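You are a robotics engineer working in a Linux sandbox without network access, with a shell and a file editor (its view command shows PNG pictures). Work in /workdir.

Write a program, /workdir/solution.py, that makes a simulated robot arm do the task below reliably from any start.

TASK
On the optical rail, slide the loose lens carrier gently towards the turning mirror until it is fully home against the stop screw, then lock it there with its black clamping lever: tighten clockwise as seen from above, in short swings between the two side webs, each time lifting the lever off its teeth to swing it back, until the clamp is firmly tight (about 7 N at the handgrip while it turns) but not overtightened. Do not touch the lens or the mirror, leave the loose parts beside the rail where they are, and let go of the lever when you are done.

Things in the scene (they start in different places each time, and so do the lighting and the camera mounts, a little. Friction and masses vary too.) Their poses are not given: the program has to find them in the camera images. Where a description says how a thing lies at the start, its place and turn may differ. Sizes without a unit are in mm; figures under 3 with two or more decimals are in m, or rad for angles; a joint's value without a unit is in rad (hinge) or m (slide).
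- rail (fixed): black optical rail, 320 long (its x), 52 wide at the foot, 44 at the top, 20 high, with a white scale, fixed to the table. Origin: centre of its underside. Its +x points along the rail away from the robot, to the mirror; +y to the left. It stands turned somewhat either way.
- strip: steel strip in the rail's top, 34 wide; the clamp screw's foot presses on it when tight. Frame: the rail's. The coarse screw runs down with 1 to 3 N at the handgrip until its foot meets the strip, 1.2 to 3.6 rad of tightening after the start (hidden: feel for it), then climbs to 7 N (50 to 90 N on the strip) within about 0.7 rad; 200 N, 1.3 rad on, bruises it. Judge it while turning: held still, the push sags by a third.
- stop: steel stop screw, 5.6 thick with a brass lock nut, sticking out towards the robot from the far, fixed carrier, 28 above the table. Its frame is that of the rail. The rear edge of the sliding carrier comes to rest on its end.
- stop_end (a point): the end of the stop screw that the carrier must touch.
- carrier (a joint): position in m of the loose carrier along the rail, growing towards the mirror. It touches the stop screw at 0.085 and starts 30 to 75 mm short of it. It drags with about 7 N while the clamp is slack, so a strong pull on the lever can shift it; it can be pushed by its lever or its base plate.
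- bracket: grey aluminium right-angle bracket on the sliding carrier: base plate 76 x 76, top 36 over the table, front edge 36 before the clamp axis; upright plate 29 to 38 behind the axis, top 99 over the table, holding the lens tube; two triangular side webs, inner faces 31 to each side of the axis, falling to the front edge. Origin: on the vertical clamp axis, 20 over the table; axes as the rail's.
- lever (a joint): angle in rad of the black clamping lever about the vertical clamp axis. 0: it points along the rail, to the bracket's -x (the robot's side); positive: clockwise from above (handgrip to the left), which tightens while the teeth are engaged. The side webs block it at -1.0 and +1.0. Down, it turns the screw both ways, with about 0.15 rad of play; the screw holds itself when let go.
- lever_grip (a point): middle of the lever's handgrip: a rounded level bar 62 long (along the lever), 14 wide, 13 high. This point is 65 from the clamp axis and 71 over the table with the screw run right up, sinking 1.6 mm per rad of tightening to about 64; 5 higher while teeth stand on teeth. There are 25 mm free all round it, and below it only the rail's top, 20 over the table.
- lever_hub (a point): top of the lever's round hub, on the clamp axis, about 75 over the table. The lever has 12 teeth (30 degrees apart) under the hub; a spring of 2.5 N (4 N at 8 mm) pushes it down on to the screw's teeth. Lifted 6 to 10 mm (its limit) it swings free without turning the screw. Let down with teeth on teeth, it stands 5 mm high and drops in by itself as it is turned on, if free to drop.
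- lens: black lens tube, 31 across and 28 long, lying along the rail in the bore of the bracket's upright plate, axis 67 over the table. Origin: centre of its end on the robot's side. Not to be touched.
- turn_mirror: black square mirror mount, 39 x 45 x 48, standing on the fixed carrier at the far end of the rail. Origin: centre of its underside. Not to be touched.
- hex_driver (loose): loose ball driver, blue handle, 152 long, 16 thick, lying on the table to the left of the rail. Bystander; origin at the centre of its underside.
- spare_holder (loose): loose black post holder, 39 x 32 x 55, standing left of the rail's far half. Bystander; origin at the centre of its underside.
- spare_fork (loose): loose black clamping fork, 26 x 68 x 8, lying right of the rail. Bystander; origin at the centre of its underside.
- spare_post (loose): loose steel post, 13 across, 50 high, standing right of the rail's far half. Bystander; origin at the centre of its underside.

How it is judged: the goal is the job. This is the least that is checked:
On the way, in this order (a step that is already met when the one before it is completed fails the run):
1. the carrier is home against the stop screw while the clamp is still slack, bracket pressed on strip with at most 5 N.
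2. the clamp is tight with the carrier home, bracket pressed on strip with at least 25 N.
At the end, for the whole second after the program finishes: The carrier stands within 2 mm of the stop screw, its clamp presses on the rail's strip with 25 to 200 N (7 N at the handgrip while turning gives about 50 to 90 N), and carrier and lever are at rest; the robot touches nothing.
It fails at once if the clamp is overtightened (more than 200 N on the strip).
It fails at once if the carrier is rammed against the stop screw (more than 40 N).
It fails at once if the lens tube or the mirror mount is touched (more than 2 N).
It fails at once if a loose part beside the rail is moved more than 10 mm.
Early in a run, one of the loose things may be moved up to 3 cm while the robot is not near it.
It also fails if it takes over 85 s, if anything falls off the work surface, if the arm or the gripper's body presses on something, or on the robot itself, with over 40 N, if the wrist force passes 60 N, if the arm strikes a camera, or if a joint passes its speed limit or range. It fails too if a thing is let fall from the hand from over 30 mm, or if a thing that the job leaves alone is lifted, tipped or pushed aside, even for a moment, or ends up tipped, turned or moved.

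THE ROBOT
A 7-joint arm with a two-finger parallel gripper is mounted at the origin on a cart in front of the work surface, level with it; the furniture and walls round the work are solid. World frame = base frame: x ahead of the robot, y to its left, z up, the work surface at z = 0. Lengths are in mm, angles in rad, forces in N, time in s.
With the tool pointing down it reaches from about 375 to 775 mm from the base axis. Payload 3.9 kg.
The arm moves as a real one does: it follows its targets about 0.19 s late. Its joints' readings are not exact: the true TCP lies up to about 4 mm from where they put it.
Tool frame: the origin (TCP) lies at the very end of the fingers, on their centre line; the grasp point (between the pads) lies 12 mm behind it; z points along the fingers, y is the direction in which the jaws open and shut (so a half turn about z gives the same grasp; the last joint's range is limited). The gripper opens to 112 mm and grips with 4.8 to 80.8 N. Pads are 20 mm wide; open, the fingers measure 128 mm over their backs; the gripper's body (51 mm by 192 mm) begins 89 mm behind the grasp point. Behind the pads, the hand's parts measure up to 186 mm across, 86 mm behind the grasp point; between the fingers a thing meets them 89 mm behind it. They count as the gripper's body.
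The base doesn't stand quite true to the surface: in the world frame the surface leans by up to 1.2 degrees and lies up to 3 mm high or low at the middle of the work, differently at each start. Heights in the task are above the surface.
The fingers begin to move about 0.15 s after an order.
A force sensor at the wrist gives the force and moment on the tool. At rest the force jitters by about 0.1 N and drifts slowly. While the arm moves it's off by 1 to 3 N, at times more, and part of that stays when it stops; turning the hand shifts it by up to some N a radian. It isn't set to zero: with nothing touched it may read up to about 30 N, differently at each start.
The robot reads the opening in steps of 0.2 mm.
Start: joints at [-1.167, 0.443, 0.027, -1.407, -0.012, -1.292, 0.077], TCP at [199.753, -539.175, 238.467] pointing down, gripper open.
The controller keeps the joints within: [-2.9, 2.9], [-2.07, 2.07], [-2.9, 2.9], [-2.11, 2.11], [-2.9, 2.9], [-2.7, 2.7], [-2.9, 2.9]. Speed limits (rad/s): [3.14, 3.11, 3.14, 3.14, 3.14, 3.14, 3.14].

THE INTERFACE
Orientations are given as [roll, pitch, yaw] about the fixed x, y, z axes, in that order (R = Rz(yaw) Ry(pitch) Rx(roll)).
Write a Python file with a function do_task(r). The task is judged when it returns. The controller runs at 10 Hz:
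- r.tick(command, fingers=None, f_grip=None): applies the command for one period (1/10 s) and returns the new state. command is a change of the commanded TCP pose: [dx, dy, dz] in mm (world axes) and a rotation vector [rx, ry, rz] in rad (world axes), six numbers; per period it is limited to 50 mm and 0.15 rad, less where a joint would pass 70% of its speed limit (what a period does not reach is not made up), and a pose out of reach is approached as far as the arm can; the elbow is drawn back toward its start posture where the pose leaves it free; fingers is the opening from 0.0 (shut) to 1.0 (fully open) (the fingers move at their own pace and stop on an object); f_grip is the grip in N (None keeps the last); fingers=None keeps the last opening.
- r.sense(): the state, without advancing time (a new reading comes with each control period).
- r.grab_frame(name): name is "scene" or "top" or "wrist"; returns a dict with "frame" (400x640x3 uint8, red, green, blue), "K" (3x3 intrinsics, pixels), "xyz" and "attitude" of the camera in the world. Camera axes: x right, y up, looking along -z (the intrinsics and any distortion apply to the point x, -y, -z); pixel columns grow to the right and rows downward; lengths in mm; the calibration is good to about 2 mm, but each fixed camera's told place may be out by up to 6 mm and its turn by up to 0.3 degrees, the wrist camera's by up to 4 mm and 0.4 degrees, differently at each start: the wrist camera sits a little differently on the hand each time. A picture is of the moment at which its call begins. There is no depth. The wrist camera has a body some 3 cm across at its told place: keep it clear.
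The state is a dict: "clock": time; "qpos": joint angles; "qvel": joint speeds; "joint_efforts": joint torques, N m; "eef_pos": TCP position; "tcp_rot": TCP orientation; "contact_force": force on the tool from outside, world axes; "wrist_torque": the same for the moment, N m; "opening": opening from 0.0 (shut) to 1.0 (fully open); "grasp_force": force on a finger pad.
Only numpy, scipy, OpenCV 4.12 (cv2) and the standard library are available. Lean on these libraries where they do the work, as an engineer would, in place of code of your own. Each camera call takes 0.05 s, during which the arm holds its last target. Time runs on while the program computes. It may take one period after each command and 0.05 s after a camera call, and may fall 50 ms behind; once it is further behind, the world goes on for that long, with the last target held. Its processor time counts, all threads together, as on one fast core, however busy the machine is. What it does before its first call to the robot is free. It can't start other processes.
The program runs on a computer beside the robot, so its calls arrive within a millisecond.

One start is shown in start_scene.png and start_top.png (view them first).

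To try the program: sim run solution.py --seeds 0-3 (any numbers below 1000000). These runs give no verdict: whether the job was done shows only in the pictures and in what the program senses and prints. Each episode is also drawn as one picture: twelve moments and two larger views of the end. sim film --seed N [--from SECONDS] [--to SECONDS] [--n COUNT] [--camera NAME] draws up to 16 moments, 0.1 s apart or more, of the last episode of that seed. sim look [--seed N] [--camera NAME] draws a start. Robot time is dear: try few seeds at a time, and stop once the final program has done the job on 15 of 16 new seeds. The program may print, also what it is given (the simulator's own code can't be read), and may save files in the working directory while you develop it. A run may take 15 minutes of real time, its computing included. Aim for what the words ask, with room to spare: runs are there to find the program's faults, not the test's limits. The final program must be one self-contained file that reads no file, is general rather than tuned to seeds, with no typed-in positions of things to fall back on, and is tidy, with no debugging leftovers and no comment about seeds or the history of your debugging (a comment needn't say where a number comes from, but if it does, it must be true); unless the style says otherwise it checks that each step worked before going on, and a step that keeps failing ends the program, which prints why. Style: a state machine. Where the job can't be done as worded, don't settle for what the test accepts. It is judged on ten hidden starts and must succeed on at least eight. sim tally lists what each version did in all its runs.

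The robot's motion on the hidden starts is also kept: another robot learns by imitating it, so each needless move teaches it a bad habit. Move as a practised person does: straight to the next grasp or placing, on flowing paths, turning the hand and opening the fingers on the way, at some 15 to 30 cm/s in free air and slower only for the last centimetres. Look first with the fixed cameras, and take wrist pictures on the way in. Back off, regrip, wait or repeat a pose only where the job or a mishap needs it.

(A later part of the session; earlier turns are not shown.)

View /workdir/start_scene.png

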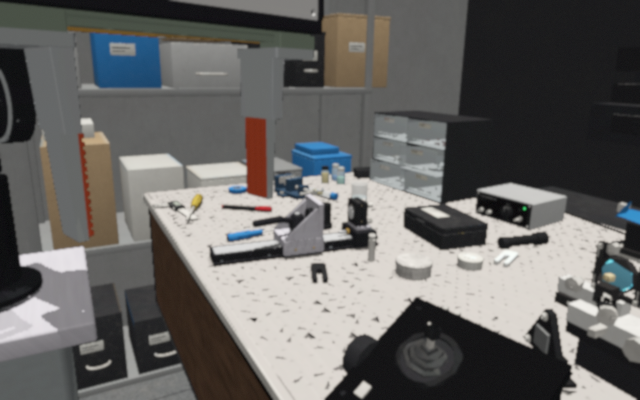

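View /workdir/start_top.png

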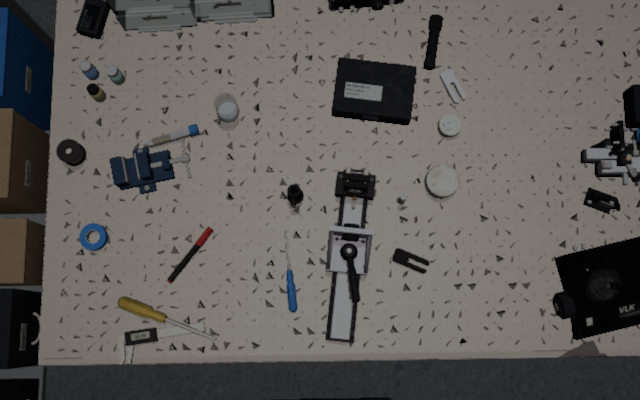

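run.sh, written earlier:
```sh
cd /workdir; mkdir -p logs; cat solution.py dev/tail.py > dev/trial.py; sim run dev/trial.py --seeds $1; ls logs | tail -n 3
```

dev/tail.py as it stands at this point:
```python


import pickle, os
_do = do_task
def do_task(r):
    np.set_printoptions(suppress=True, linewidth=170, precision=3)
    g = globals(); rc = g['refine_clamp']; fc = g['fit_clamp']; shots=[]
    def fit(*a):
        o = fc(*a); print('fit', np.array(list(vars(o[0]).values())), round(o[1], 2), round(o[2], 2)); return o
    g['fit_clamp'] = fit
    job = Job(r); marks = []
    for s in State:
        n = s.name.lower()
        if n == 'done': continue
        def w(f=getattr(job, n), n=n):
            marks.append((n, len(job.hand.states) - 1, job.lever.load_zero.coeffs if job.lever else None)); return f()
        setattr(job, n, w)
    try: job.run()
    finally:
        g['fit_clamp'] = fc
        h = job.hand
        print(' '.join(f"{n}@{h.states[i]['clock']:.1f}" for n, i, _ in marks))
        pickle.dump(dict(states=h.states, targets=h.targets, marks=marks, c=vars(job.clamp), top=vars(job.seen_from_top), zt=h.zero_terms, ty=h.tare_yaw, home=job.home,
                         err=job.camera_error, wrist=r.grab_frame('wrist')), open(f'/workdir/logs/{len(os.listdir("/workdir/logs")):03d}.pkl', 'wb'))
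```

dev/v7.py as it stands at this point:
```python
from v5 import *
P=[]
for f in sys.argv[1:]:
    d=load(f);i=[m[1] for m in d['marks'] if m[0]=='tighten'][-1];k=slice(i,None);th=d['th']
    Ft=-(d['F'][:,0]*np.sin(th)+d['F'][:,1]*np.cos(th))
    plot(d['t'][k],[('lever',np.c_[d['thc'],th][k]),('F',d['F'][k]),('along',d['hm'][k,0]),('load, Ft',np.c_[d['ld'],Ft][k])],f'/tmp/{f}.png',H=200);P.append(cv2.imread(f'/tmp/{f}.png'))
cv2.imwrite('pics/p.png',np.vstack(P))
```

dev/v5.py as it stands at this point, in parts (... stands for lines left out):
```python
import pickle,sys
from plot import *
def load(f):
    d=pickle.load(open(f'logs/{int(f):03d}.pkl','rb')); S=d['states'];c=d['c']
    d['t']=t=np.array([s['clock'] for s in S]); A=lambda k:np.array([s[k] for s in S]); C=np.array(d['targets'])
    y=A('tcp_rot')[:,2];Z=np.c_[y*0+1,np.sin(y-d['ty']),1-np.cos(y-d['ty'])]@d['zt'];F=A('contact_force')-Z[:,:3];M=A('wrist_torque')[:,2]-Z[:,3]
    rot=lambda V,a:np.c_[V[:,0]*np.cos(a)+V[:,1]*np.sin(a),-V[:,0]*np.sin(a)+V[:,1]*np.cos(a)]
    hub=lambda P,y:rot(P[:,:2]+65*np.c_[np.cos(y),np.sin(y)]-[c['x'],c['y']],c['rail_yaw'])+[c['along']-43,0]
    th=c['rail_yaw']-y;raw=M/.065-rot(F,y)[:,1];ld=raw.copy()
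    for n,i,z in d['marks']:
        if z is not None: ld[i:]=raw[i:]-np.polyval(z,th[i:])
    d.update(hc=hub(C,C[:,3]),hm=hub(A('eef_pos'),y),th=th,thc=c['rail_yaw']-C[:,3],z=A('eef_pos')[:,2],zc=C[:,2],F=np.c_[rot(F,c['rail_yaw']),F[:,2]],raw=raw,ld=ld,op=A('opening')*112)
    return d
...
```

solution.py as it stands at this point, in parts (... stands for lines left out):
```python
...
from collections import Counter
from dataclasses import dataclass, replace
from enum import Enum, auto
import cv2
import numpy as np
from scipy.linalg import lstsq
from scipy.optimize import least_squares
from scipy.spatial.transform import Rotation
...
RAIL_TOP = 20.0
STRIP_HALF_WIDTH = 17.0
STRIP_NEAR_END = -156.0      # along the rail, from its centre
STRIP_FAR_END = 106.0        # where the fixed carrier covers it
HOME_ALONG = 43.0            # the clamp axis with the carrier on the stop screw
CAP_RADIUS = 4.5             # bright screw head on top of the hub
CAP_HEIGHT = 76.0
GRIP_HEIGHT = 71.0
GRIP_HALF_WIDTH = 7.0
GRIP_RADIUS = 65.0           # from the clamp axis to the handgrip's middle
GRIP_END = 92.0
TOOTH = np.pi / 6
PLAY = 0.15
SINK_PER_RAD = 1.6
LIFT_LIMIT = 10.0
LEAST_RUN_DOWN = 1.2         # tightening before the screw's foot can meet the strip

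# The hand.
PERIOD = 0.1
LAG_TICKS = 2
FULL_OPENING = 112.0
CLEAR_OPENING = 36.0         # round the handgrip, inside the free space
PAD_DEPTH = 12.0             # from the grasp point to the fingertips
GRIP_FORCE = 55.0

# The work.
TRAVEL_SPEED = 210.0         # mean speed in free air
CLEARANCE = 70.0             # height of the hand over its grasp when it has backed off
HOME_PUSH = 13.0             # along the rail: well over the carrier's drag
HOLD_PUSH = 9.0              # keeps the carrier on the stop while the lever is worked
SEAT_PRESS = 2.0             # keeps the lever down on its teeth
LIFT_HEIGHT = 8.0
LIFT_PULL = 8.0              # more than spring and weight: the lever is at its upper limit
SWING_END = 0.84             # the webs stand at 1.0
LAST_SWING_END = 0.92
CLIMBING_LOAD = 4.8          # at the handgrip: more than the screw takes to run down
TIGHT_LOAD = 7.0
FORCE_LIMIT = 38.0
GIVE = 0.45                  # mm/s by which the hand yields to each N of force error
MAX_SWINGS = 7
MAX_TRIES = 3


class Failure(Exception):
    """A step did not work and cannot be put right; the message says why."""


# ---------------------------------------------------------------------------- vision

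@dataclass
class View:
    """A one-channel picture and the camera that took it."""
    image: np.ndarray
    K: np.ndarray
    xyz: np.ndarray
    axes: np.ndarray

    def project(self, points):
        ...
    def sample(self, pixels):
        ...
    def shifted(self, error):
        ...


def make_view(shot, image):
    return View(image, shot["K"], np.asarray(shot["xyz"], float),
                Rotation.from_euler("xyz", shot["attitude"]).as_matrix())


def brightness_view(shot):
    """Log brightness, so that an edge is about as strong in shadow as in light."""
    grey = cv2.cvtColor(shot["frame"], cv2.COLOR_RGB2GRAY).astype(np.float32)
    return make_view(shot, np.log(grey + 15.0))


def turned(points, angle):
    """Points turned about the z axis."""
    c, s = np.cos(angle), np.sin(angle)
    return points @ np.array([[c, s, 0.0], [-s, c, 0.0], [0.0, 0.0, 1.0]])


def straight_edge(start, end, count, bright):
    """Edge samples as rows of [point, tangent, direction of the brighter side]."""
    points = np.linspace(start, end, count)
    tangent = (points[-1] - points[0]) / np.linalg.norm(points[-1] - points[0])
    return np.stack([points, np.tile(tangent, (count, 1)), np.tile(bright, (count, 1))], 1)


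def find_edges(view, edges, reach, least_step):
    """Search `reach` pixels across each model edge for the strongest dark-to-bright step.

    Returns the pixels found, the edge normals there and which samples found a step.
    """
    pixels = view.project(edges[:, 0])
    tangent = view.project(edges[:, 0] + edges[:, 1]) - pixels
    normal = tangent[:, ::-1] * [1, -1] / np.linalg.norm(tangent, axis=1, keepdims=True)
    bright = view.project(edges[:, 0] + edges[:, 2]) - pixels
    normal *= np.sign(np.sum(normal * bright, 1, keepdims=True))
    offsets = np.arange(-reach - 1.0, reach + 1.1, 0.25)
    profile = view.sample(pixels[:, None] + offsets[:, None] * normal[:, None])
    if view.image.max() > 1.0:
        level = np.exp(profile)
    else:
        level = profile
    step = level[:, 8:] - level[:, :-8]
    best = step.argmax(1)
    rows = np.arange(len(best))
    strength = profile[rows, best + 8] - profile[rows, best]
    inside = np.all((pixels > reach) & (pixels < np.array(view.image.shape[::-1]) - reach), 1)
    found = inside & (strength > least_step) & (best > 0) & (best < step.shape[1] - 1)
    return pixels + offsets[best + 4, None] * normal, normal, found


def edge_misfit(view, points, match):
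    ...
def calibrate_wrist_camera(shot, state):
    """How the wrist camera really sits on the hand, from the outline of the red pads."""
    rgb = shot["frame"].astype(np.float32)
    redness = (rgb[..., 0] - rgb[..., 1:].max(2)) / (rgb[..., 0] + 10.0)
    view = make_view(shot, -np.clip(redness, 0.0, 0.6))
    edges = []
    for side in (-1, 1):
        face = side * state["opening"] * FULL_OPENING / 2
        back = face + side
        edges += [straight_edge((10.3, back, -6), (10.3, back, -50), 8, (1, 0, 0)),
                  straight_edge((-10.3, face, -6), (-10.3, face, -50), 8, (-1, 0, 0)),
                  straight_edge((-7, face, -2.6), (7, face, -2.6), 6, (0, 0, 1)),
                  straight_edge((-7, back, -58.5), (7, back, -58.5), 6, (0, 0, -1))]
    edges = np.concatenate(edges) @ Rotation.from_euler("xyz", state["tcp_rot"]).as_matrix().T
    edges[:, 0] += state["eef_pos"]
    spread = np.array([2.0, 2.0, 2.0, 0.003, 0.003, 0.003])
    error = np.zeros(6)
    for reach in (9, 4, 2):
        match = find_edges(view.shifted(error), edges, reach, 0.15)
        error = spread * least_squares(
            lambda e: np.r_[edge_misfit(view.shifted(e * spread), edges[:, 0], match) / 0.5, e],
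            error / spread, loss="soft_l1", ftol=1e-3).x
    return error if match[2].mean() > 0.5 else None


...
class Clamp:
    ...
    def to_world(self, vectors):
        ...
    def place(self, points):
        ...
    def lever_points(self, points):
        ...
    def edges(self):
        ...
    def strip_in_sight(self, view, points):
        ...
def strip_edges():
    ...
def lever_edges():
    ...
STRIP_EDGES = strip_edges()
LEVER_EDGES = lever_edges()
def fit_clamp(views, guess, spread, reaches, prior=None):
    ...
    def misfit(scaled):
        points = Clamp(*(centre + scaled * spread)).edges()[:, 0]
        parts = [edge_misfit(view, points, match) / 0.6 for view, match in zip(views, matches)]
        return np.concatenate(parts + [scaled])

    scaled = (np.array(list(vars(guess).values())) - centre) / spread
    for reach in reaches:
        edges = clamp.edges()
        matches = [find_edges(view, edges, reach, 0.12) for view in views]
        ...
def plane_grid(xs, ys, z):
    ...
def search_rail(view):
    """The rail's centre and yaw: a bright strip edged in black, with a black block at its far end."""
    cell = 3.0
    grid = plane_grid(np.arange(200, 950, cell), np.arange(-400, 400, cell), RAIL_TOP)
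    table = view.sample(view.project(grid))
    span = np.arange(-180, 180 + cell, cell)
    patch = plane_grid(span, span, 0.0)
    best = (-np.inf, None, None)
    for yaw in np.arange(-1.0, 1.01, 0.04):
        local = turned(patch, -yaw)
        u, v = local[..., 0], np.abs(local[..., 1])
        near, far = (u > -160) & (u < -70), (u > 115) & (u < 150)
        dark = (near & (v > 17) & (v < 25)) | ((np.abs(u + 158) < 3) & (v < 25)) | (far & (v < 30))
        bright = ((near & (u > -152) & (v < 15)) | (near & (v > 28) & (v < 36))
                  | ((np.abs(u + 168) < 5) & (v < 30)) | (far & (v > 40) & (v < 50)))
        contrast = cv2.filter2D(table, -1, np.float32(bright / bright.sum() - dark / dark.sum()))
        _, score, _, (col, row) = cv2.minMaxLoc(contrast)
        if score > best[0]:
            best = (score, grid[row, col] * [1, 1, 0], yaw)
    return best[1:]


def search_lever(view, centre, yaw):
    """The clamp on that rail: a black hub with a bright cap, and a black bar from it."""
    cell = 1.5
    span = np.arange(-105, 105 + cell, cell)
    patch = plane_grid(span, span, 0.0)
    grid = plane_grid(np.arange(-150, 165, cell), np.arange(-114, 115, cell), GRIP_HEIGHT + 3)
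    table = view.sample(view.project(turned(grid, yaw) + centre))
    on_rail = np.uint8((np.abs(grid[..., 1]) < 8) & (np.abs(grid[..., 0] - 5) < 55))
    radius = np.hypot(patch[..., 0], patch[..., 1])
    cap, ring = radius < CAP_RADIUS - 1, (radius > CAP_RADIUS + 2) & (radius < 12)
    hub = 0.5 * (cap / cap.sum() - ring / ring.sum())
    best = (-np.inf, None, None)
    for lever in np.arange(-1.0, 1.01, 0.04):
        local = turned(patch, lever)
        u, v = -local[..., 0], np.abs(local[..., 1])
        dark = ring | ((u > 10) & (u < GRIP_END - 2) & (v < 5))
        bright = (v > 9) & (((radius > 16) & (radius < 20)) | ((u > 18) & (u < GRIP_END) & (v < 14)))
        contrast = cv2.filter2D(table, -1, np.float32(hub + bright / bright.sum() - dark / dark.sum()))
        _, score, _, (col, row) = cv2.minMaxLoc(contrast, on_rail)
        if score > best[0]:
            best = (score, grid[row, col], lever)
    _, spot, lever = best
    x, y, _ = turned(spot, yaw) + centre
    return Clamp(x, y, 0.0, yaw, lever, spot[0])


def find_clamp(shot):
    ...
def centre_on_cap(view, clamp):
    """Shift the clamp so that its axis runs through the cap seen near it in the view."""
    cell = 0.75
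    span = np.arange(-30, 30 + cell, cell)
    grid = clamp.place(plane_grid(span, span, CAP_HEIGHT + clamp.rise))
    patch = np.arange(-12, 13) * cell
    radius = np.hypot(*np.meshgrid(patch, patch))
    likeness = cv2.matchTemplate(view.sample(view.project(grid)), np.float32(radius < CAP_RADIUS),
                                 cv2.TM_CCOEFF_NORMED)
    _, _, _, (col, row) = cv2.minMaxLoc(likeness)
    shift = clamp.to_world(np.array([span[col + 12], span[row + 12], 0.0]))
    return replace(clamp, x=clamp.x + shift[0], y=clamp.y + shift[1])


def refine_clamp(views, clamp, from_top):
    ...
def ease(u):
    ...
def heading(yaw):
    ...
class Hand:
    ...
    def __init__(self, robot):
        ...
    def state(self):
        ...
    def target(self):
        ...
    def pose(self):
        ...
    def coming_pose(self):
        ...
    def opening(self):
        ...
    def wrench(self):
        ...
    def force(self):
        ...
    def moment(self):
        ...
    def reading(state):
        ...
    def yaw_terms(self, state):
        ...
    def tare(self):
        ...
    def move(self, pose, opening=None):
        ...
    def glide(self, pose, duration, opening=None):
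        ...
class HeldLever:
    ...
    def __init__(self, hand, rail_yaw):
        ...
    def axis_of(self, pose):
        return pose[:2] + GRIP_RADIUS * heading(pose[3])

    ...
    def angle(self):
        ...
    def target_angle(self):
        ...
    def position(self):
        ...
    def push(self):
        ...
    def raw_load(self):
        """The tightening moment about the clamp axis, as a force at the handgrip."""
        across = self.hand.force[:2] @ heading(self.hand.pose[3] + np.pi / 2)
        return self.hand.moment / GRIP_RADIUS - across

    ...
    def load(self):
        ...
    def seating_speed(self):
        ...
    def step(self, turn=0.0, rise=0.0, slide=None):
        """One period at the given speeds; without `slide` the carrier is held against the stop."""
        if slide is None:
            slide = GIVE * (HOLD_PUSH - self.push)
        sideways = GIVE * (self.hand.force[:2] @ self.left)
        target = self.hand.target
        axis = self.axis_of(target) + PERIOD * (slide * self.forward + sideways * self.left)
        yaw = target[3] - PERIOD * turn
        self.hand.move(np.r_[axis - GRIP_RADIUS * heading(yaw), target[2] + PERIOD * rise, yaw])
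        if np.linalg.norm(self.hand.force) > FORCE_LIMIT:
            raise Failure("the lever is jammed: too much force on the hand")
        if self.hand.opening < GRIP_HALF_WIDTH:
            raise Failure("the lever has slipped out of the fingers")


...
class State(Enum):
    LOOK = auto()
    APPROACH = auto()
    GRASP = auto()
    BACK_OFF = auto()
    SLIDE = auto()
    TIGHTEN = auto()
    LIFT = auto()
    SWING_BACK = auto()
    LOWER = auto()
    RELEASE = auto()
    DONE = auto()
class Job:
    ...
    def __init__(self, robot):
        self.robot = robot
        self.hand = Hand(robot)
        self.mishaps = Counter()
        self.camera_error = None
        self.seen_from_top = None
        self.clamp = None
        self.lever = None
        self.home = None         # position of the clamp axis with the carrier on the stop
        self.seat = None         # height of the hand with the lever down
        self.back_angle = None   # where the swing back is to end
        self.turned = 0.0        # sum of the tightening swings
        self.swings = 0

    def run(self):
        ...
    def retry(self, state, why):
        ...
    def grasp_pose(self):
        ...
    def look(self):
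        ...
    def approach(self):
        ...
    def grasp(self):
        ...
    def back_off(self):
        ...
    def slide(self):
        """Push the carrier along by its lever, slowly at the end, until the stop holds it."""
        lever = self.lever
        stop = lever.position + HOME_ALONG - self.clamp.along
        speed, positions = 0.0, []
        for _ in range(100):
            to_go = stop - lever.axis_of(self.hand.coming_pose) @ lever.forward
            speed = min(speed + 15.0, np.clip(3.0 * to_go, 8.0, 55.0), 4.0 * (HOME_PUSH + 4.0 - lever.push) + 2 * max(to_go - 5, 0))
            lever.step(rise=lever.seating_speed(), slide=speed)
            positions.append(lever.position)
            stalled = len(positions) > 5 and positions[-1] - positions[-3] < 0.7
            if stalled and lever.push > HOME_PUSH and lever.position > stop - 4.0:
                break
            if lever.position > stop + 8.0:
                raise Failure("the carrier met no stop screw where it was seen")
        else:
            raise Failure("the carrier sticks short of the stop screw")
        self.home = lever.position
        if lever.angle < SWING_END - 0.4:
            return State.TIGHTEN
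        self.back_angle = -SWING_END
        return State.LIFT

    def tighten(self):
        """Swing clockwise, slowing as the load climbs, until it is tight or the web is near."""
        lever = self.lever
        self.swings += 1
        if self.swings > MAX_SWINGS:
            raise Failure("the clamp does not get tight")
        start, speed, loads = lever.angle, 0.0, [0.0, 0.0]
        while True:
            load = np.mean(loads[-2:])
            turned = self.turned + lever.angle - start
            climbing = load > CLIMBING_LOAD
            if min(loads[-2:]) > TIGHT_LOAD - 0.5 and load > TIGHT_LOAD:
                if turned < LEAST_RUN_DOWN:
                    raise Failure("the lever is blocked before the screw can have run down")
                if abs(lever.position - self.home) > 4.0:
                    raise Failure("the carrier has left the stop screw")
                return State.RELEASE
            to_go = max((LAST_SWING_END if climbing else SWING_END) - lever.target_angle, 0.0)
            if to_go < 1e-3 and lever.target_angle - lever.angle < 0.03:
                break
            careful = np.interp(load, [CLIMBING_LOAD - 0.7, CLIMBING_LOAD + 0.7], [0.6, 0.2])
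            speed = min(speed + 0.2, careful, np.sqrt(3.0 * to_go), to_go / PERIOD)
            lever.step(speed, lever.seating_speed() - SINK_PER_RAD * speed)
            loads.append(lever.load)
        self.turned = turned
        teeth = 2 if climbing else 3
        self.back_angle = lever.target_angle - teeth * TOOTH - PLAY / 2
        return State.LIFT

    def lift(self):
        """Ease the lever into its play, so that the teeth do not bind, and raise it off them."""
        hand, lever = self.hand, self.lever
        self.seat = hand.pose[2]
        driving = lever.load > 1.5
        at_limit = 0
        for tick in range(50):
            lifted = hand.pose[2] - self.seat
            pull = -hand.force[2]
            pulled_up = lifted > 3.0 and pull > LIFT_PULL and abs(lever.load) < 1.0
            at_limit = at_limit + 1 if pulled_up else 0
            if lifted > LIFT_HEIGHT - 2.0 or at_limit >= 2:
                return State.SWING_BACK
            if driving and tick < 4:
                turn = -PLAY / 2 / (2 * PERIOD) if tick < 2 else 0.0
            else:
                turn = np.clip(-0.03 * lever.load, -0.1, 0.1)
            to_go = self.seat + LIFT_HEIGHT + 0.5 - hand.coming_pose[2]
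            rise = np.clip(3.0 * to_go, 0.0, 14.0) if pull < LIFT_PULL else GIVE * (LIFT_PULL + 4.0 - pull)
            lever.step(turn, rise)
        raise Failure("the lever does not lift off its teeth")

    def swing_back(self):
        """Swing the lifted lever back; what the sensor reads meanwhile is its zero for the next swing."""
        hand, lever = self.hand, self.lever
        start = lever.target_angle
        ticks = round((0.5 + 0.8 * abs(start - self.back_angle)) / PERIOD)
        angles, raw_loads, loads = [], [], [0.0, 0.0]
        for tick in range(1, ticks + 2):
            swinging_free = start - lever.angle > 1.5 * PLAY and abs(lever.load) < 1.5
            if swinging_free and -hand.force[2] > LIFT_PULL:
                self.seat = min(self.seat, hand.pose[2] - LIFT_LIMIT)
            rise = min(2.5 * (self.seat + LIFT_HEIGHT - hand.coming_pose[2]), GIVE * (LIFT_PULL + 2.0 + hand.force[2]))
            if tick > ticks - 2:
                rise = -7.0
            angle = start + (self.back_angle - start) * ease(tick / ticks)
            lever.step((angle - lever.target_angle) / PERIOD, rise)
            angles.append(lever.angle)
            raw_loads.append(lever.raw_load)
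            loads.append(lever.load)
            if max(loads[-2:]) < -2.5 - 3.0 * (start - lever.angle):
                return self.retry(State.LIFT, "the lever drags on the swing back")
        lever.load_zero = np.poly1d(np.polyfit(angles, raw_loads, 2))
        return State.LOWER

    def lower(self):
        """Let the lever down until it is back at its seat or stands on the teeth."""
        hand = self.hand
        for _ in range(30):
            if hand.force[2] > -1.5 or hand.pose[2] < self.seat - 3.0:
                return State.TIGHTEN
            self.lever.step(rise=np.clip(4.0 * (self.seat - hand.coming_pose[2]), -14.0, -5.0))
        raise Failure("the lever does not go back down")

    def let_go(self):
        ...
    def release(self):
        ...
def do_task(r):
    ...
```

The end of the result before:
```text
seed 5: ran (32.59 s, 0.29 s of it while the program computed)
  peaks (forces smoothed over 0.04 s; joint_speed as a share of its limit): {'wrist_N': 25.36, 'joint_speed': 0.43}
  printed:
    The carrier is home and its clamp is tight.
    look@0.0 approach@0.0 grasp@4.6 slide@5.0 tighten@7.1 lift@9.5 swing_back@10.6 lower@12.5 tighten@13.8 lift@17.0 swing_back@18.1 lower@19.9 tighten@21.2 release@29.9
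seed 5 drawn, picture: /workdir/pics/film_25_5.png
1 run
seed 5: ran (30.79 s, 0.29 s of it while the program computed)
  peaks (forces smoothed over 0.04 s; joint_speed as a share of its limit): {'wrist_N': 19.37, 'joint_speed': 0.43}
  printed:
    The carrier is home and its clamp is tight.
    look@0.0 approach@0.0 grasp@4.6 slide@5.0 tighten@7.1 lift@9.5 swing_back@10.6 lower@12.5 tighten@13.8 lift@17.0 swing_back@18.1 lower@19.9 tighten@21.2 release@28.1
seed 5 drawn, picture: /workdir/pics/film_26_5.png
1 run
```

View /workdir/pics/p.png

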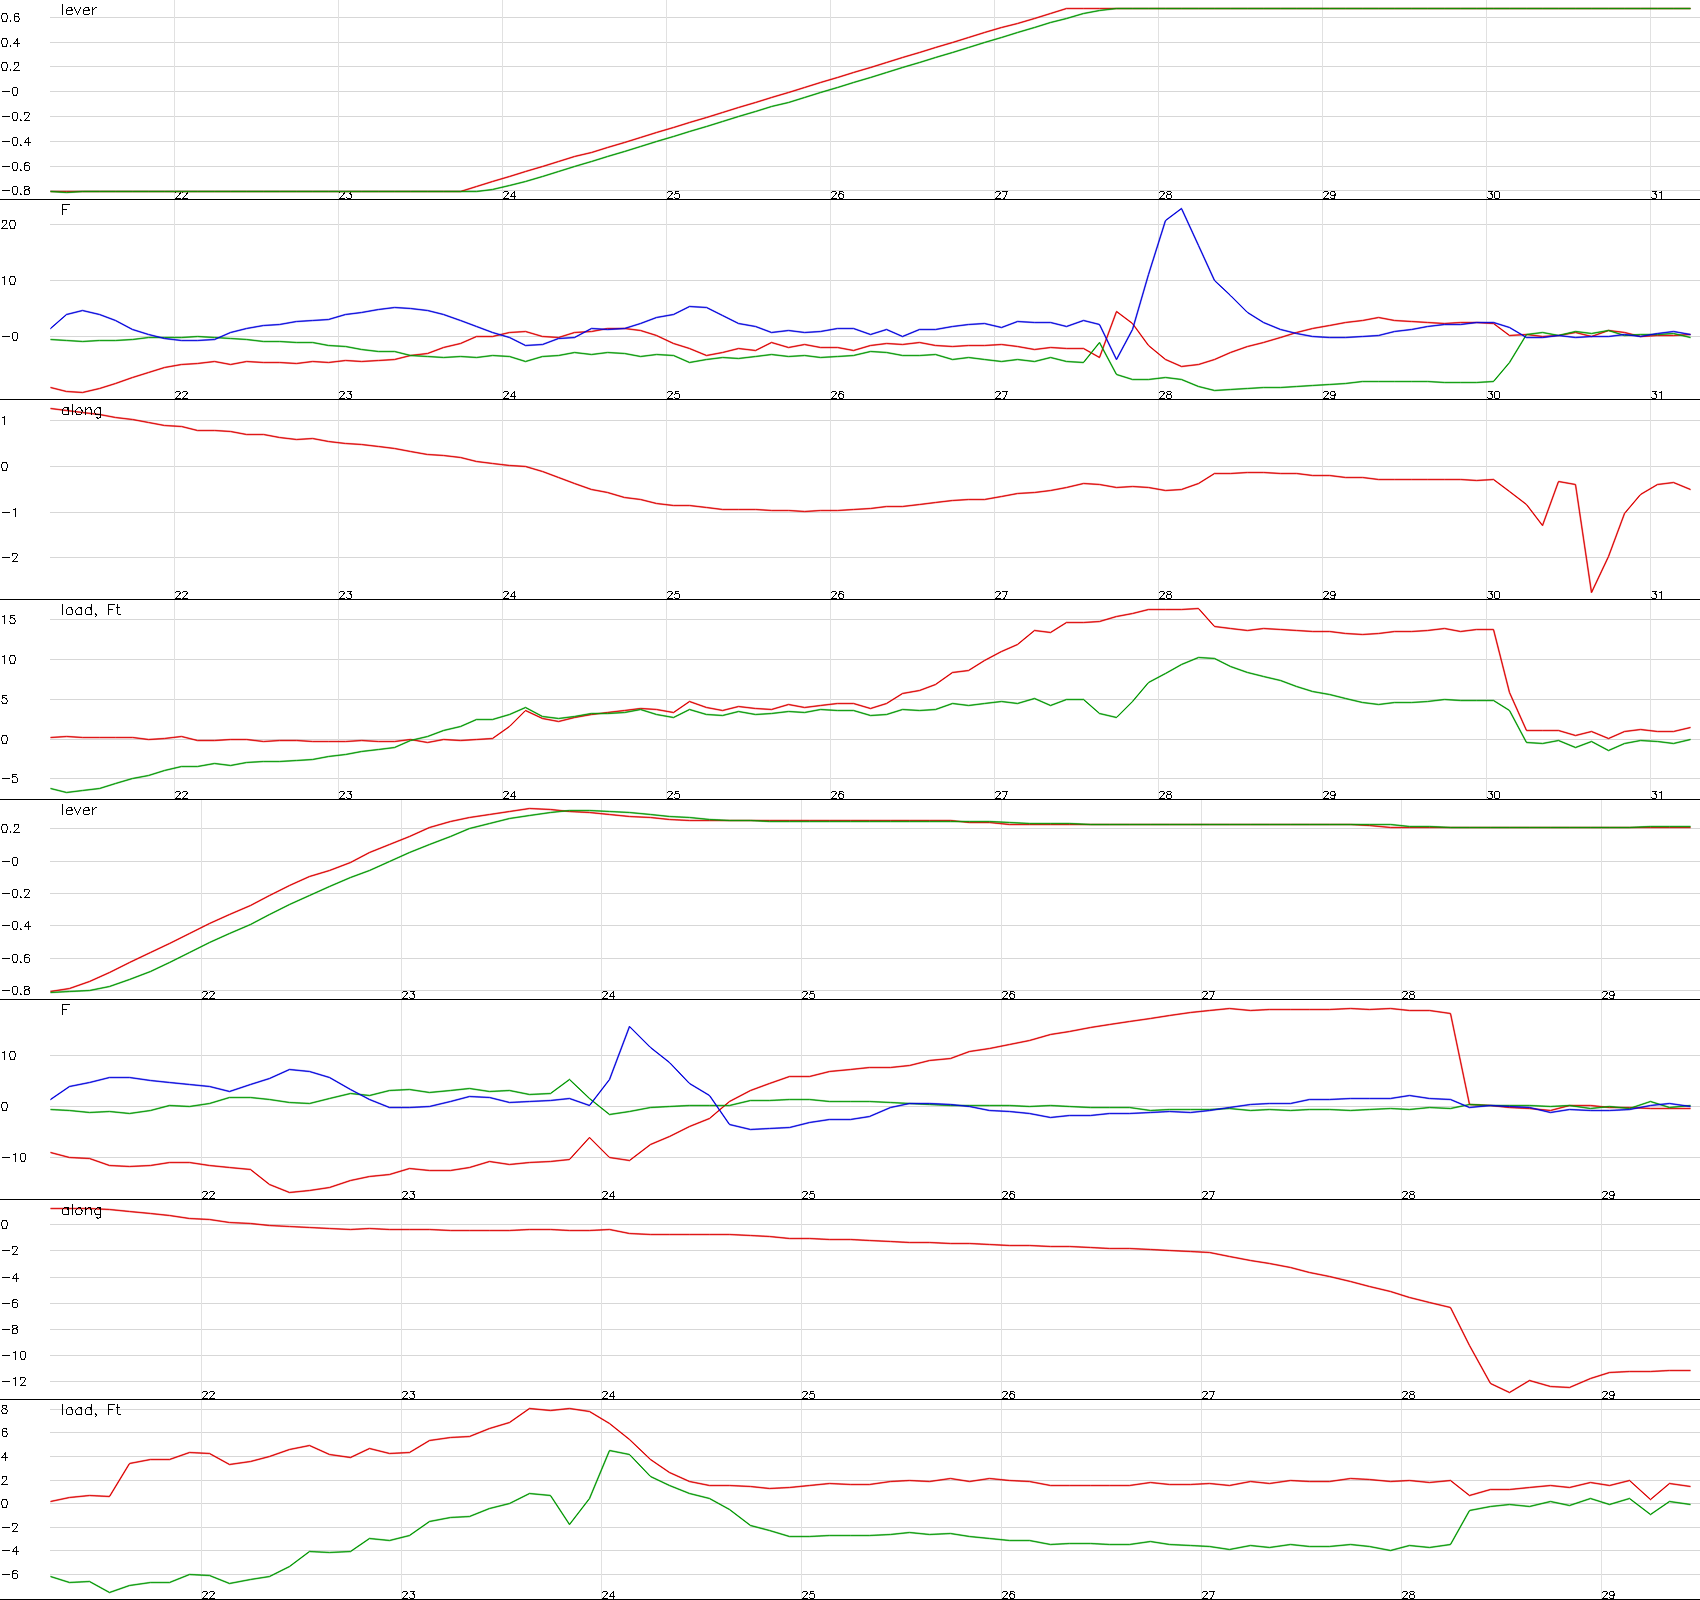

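```bash
cd /workdir; cat > dev/v8.py <<'E'
from v5 import *
for f in sys.argv[1:]:
    d=load(f);m=d['marks'];i=[x[1] for x in m if x[0] in('tighten','lift')][0];j=[x[1] for x in m if x[0]=='tighten'][-1]
    th=d['th'][i:j];F=d['F'][i:j];Ft=-(F[:,0]*np.sin(th)+F[:,1]*np.cos(th));cp=d['ld'][i:j]-Ft;o=th*0
    A=np.vstack([np.c_[o+1,o,np.cos(th),cp*np.sin(th),F[:,0]],np.c_[o,o+1,-np.sin(th),cp*np.cos(th),F[:,1]]]);b=np.r_[d['hm'][i:j,0],d['hm'][i:j,1]]
    x=np.linalg.lstsq(A,b,rcond=None)[0];print(f,x.round(3),(A@x-b).std().round(2))
E
python3 dev/v8.py 4 5; sed -n '/^# ------.* vision/,/^def edge_misfit/p' solution.py | head -5
```

```text
4 [ 3.542 -0.6   -4.146 -0.087 -0.024] 0.21
5 [ 3.255 -1.691 -2.865 -0.09  -0.016] 0.19
# ---------------------------------------------------------------------------- vision

@dataclass
class View:
    """A one-channel picture and the camera that took it."""
```

```bash
cd /workdir; python3 - <<'E'
s=open('solution.py').read()
def rep(a,b):
    global s
    assert s.count(a)==1,a
    s=s.replace(a,b)
def cut(a,b,new):
    global s
    i=s.index(a);j=s.index(b,i);s=s[:i]+new+s[j:]
# vision tidy
cut("def brightness_view","def turned",'''def brightness_view(shot):
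    """The grey picture, raised a little so that noise in the black parts counts for less."""
    return make_view(shot, cv2.cvtColor(shot["frame"], cv2.COLOR_RGB2GRAY).astype(np.float32) + 15.0)


''')
cut("    if view.image.max() > 1.0:","    inside =",'''    step = profile[:, 8:] - profile[:, :-8]
    best = step.argmax(1)
    contrast = step.max(1) / profile[np.arange(len(best)), best]
''')
rep("(strength > least_step)","(contrast > LEAST_CONTRAST)")
rep("def find_edges(view, edges, reach, least_step)","def find_edges(view, edges, reach)")
rep("edges, reach, 0.15)","edges, reach)");rep("edges, reach, 0.12)","edges, reach)")
rep("make_view(shot, -np.clip(redness, 0.0, 0.6))","make_view(shot, 1.0 - np.clip(redness, 0.0, 0.6))")
rep("table = view.sample(view.project(grid))","table = np.log(view.sample(view.project(grid)))")
rep("table = view.sample(view.project(turned(grid, yaw) + centre))","table = np.log(view.sample(view.project(turned(grid, yaw) + centre)))")
rep("cv2.matchTemplate(view.sample(view.project(grid)), np.float32(radius < CAP_RADIUS),\n                                 cv2.TM_CCOEFF_NORMED)","cv2.matchTemplate(np.log(view.sample(view.project(grid))),\n                                 np.float32(radius < CAP_RADIUS), cv2.TM_CCOEFF_NORMED)")
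rep('from the outline of the red pads."""','from the outline of the red pads (or None)."""')
cut("# The hand.","class Failure",'''# The hand.
PERIOD = 0.1
LAG_TICKS = 2
FULL_OPENING = 112.0
CLEAR_OPENING = 36.0         # round the handgrip, inside its free space
PAD_DEPTH = 12.0             # from the grasp point to the fingertips
GRIP_FORCE = 55.0
HELD_RADIUS = 68.0           # from the clamp axis to the TCP once it holds the handgrip
WIND_UP = 0.007              # rad by which the hand leads the screw for each N of load

# The work. A "load" is the moment about the clamp axis, as a force at the handgrip's middle.
LEAST_CONTRAST = 0.13
TRAVEL_SPEED = 210.0         # mean speed in free air
CLEARANCE = 70.0             # height of the hand over its grasp when it has backed off
GIVE = 0.45                  # mm/s by which the hand yields to each N of force error
FORCE_LIMIT = 38.0
HOME_PUSH = 13.0             # along the rail: well over the carrier's drag
HOLD_PUSH = 9.0              # keeps the carrier on the stop while the lever is worked
SEAT_PRESS = 2.0             # keeps the lever down in its teeth
LIFT_HEIGHT = 8.0
LIFT_PULL = 8.0              # more than spring and weight: the lever is at its upper limit
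SWING_END = 0.84             # the webs stand at 1.0
LAST_SWING_END = 0.92
CLIMBING_LOAD = 5.5          # more than the screw takes to run down
FIRM_LOAD = 7.0
# Running the screw down takes half of the firm load, so the foot then bears only lightly.
# The clamp is nipped up by this much more, or until the load is NIPPED_LOAD.
NIP = 0.22
NIPPED_LOAD = 11.5
MAX_SWINGS = 7
MAX_TRIES = 3


''')
rep("return pose[:2] + GRIP_RADIUS * heading","return pose[:2] + HELD_RADIUS * heading")
rep("axis - GRIP_RADIUS * heading","axis - HELD_RADIUS * heading")
rep('''        """The tightening moment about the clamp axis, as a force at the handgrip."""
''','''        """From both the push across the lever and the twist that the pads put on it."""
''')
rep("return self.hand.moment / GRIP_RADIUS - across","return (self.hand.moment - HELD_RADIUS * across) / GRIP_RADIUS")
rep("        self.swings = 0\n","        self.nipped = 0.0        # the part of it turned against the firm load or more\n        self.swings = 0\n")
cut("            speed = min(speed + 15.0","            lever.step(rise=lever.seating","            speed = min(speed + 15.0, np.clip(3.0 * to_go, 8.0, 55.0))\n")
rep('''            if lever.position > stop + 8.0:
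                raise Failure("the carrier met no stop screw where it was seen")
        else:
            raise Failure("the carrier sticks short of the stop screw")
        self.home = lever.position
        if lever.angle < SWING_END - 0.4:
            return State.TIGHTEN
        self.back_angle = -SWING_END
        return State.LIFT
''','''            if lever.push > 2 * HOME_PUSH:
                raise Failure("the carrier sticks short of the stop screw")
            if lever.position > stop + 8.0:
                raise Failure("the carrier met no stop screw where one was seen")
        self.home = lever.position
        if lever.angle < SWING_END - 0.4:
            return State.TIGHTEN
        self.back_angle = -SWING_END
        return State.LIFT
''')
rep("        for _ in range(100):\n","        while True:\n")
rep("lever.position > stop - 4.0","lever.position > stop - 5.0")
cut("        start, speed, loads = lever.angle","    def lift(",'''        speed, load = 0.0, 0.0
        for _ in range(150):
            to_go = max((LAST_SWING_END if load > CLIMBING_LOAD else SWING_END) - lever.target_angle, 0.0)
            if to_go < 1e-3 and lever.target_angle - lever.angle < 0.03:
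                break
            careful = np.interp(load, [CLIMBING_LOAD - 0.5, FIRM_LOAD], [0.65, 0.25])
            speed = min(speed + 0.2, careful, np.sqrt(3.0 * to_go), to_go / PERIOD)
            before = lever.angle
            lever.step(speed, lever.seating_speed() - SINK_PER_RAD * speed)
            load += 0.6 * (lever.load - load)
            self.turned += lever.angle - before
            if load > FIRM_LOAD:
                self.nipped += lever.angle - before
            if load > NIPPED_LOAD or self.nipped > NIP:
                return self.check_locked()
        else:
            raise Failure("the hand does not follow the swing")
        if load > FIRM_LOAD and self.nipped > 0.7 * NIP:
            return self.check_locked()
        teeth = 1 if load > FIRM_LOAD else 2 if load > CLIMBING_LOAD else 3
        self.back_angle = lever.target_angle - teeth * TOOTH - PLAY / 2
        return State.LIFT

    def check_locked(self):
        if self.turned < LEAST_RUN_DOWN:
            raise Failure("the lever is blocked before the screw can have run down")
        if self.lever.position < self.home - 3.0:
            raise Failure("the carrier has left the stop screw")
        return State.RELEASE

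''')
rep("        driving = lever.load > 1.5\n","        slack = PLAY / 3 + WIND_UP * lever.load if lever.load > 1.5 else 0.0\n")
rep('''            if driving and tick < 4:
                turn = -PLAY / 2 / (2 * PERIOD) if tick < 2 else 0.0
''','''            if slack and tick < 2 + LAG_TICKS:
                turn = -slack / (2 * PERIOD) if tick < 2 else 0.0
''')
rep("-14.0, -5.0))","-14.0, -6.0))")
rep('''            rise = min(2.5 * (self.seat + LIFT_HEIGHT - hand.coming_pose[2]), GIVE * (LIFT_PULL + 2.0 + hand.force[2]))
            if tick > ticks - 2:
                rise = -7.0
''','''            rise = min(2.5 * (self.seat + LIFT_HEIGHT - hand.coming_pose[2]),
                       GIVE * (LIFT_PULL + 2.0 + hand.force[2]))
            if tick > ticks - LAG_TICKS:
                rise = -7.0      # the descent begins as the swing comes to rest
''')
open('solution.py','w').write(s)
t=open('dev/tail.py').read()
t=t.replace("o = fc(*a); print('fit', np.array(list(vars(o[0]).values())), round(o[1], 2), round(o[2], 2)); return o","o = fc(*a); shots.append((round(float(o[1]), 2), round(float(o[2]), 2))); return o")
t=t.replace("        h = job.hand\n","        h = job.hand; print(shots, np.array(list(vars(job.clamp).values())), round(job.turned,2), round(job.nipped,2))\n")
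t=t.replace("{len(os.listdir(\"/workdir/logs\")):03d}","{len(os.listdir(\"/workdir/logs\")):03d}").replace("wrist=r.grab_frame('wrist')","wrist=r.grab_frame('wrist'), topf=r.grab_frame('top')")
open('dev/tail.py','w').write(t)
E
sed -i 's/P\[:,:2\]+65\*/P[:,:2]+68*/; s/raw=M\/.065-rot(F,y)\[:,1\]/raw=M\/.065-rot(F,y)[:,1]*68\/65/; s/-43,0/-46,0/' dev/v5.py
cat > dev/sum.py <<'E'
import sys;sys.path.insert(0,'/workdir')
from v5 import *
import solution as S
np.set_printoptions(suppress=True,precision=1,linewidth=170)
P=[];W=[]
for f in range(int(sys.argv[1]),int(sys.argv[2])+1):
    d=load(f);m=d['marks'];i=[x[1] for x in m if x[0]=='slide'][0];j=m[-1][1];k=slice(i,None);h=[x[1] for x in m if x[0] in('tighten','lift')][0]
    c=S.Clamp(**d['c']);g=43-c.along;c2=S.replace(c,x=c.x+g*np.cos(c.rail_yaw),y=c.y+g*np.sin(c.rail_yaw),along=43.,lever=d['th'][j],rise=-6)
    v=S.brightness_view(d['wrist']).shifted(d['err']);c3=S.centre_on_cap(v,c2);c3,a,b=S.fit_clamp([v],c3,np.array([8,8,1,.012,.1,6,3,.004,.004]),(5,3,2))
    sw=[(a_[1],b_[1]) for a_,b_ in zip(m,m[1:]) if a_[0]=='swing_back']
    print(f,'th0 %.2f T %.1f'%(c.lever,d['t'][-1]),'push',np.array([-d['F'][h:j,0].max(),-d['F'][i:j,0].min()]),'Fz',np.array([d['F'][k,2].min(),d['F'][k,2].max()]),'lat %.0f'%abs(d['F'][k,1]).max(),'peak load %.1f zero after %.1f'%(d['ld'][k].max(),d['ld'][-5:].mean()),'back min %.1f'%min([d['ld'][a:b].min() for a,b in sw]+[0]),'along home/end %.1f %.1f'%(d['hm'][h,0],d['hm'][j,0]),'seen along %.1f (%.2f %.2f)'%(c3.along,a,b),'th end %.2f'%d['th'][j])
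    plot(d['t'][k],[(f'{f}: load, 5*lever, z-z0, Fz',np.c_[d['ld'],5*d['th'],np.minimum(d['z']-d['z'][i],12),np.clip(d['F'][:,2],-12,12)][k])],'/tmp/x.png',H=230);P.append(cv2.imread('/tmp/x.png'));W.append(d['wrist']['frame'][:330,120:520,::-1])
cv2.imwrite('pics/p.png',np.vstack(P))
W+=[W[0]*0]*(-len(W)%4);cv2.imwrite('pics/q.png',np.vstack([np.hstack(W[i:i+4]) for i in range(0,len(W),4)]))
E
bash dev/run.sh 6-11; python3 dev/sum.py 10 15
```

View /workdir/pics/p.png

View /workdir/pics/q.png

```text
seed 6: ran (23.44 s, 0.29 s of it while the program computed)
  peaks (forces smoothed over 0.04 s; joint_speed as a share of its limit): {'wrist_N': 25.31, 'joint_speed': 0.42}
  printed:
    The carrier is home and its clamp is tight.
    [(0.61, 0.86), (0.42, 0.91), (0.54, 0.98), (0.55, 1.0)] [541.375  17.738   6.896  -0.146  -0.605  -2.718   3.638   0.005   0.009] 3.34 0.2
    look@0.0 approach@0.0 grasp@4.3 slide@4.7 tighten@6.9 lift@9.5 swing_back@10.5 lower@12.4 tighten@13.7 lift@17.0 swing_back@18.1 lower@19.1 tighten@20.0 release@20.7
seed 7: ran (25.92 s, 0.28 s of it while the program computed)
  peaks (forces smoothed over 0.04 s; joint_speed as a share of its limit): {'wrist_N': 18.08, 'joint_speed': 0.42}
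  printed:
    The carrier is home and its clamp is tight.
    [(0.57, 0.91), (0.42, 0.89), (0.47, 0.93), (0.49, 0.98)] [514.606  36.231   3.348  -0.447  -0.483 -21.268   1.375   0.018  -0.006] 4.24 0.22
    look@0.0 approach@0.0 grasp@4.4 slide@4.8 tighten@7.1 lift@9.5 swing_back@10.5 lower@12.4 tighten@13.6 lift@16.5 swing_back@17.5 lower@19.4 tighten@20.6 release@23.2
seed 8: ran (25.54 s, 0.29 s of it while the program computed)
  peaks (forces smoothed over 0.04 s; joint_speed as a share of its limit): {'wrist_N': 28.9, 'joint_speed': 0.42}
  printed:
    The carrier is home and its clamp is tight.
    [(0.59, 0.91), (0.46, 0.86), (0.54, 0.82), (0.59, 0.95)] [531.354  56.629   7.104   0.181  -0.559   8.369   5.189  -0.001  -0.002] 4.34 0.24
    look@0.0 approach@0.0 grasp@4.4 slide@4.8 tighten@6.7 lift@9.2 swing_back@10.2 lower@12.1 tighten@13.3 lift@16.2 swing_back@17.2 lower@19.1 tighten@20.2 release@22.8
seed 9: ran (20.83 s, 0.28 s of it while the program computed)
  peaks (forces smoothed over 0.04 s; joint_speed as a share of its limit): {'wrist_N': 29.87, 'joint_speed': 0.41}
  printed:
    The carrier is home and its clamp is tight.
    [(0.56, 0.93), (0.57, 1.0), (0.54, 0.91), (0.35, 0.93)] [484.648  10.081   6.672   0.245   0.45  -18.973   0.381  -0.002  -0.003] 1.95 0.19
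    look@0.0 approach@0.0 grasp@4.3 slide@4.7 lift@7.2 swing_back@8.3 lower@9.9 tighten@11.1 lift@14.5 swing_back@15.5 lower@16.5 tighten@17.4 release@18.1
seed 10: ran (22.32 s, 0.27 s of it while the program computed)
  peaks (forces smoothed over 0.04 s; joint_speed as a share of its limit): {'wrist_N': 25.12, 'joint_speed': 0.43}
  printed:
    The carrier is home and its clamp is tight.
    [(0.61, 0.93), (0.54, 0.95), (0.51, 0.95), (0.44, 0.91)] [507.66   10.533   5.13   -0.215   0.564 -20.158  -0.137   0.004   0.005] 1.98 0.18
    look@0.0 approach@0.0 grasp@4.5 slide@4.9 lift@7.4 swing_back@8.7 lower@10.4 tighten@11.7 lift@14.7 swing_back@15.7 lower@17.6 tighten@18.7 release@19.6
seed 11: ran (22.05 s, 0.3 s of it while the program computed)
  peaks (forces smoothed over 0.04 s; joint_speed as a share of its limit): {'wrist_N': 22.85, 'joint_speed': 0.42}
  printed:
    The carrier is home and its clamp is tight.
    [(0.57, 0.91), (0.5, 0.59), (0.54, 0.75), (0.57, 0.84)] [504.056 -34.512   3.309  -0.59   -0.472  10.025  -1.776  -0.008  -0.008] 3.25 0.23
    look@0.0 approach@0.0 grasp@4.2 slide@4.5 tighten@6.0 lift@8.4 swing_back@9.4 lower@11.3 tighten@12.3 lift@15.6 swing_back@16.4 lower@17.4 tighten@18.6 release@19.4
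seed 6 drawn, picture: /workdir/pics/film_32_6.png
seed 7 drawn, picture: /workdir/pics/film_32_7.png
seed 8 drawn, picture: /workdir/pics/film_32_8.png
seed 9 drawn, picture: /workdir/pics/film_32_9.png
seed 10 drawn, picture: /workdir/pics/film_32_10.png
seed 11 drawn, picture: /workdir/pics/film_32_11.png
6 run
013.pkl
014.pkl
015.pkl
10 th0 -0.60 T 22.0 push [ 2.3 17.3] Fz [-19.9  20.6] lat 10 peak load 13.4 zero after 0.4 back min -2.2 along home/end -0.4 -0.4 seen along 42.2 (0.39 0.95) th end 0.54
11 th0 -0.48 T 24.5 push [ 2.1 16.7] Fz [-5.9  8.4] lat 9 peak load 12.5 zero after 1.2 back min -2.2 along home/end -0.6 -1.1 seen along 46.1 (0.36 0.95) th end 0.50
12 th0 0.45 T 19.4 push [ 4.1 18.1] Fz [-23.2  24.4] lat 8 peak load 12.7 zero after 0.3 back min -0.9 along home/end -1.8 -2.1 seen along 43.0 (0.40 0.91) th end 0.54
13 th0 -0.56 T 24.1 push [ 4.3 18.1] Fz [-14.5  22.6] lat 8 peak load 12.3 zero after 0.6 back min -1.2 along home/end -2.3 -2.2 seen along 42.1 (0.40 0.48) th end 0.53
14 th0 0.56 T 20.9 push [ 1.1 16.2] Fz [-24.9   8.8] lat 8 peak load 12.9 zero after 1.2 back min -1.8 along home/end 1.1 1.7 seen along 42.6 (0.47 0.55) th end -0.50
15 th0 -0.47 T 20.6 push [ 3.1 16.9] Fz [-4.9 17.1] lat 6 peak load 13.6 zero after 0.2 back min -2.0 along home/end -4.5 -5.2 seen along 41.5 (0.39 0.50) th end 0.57
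```

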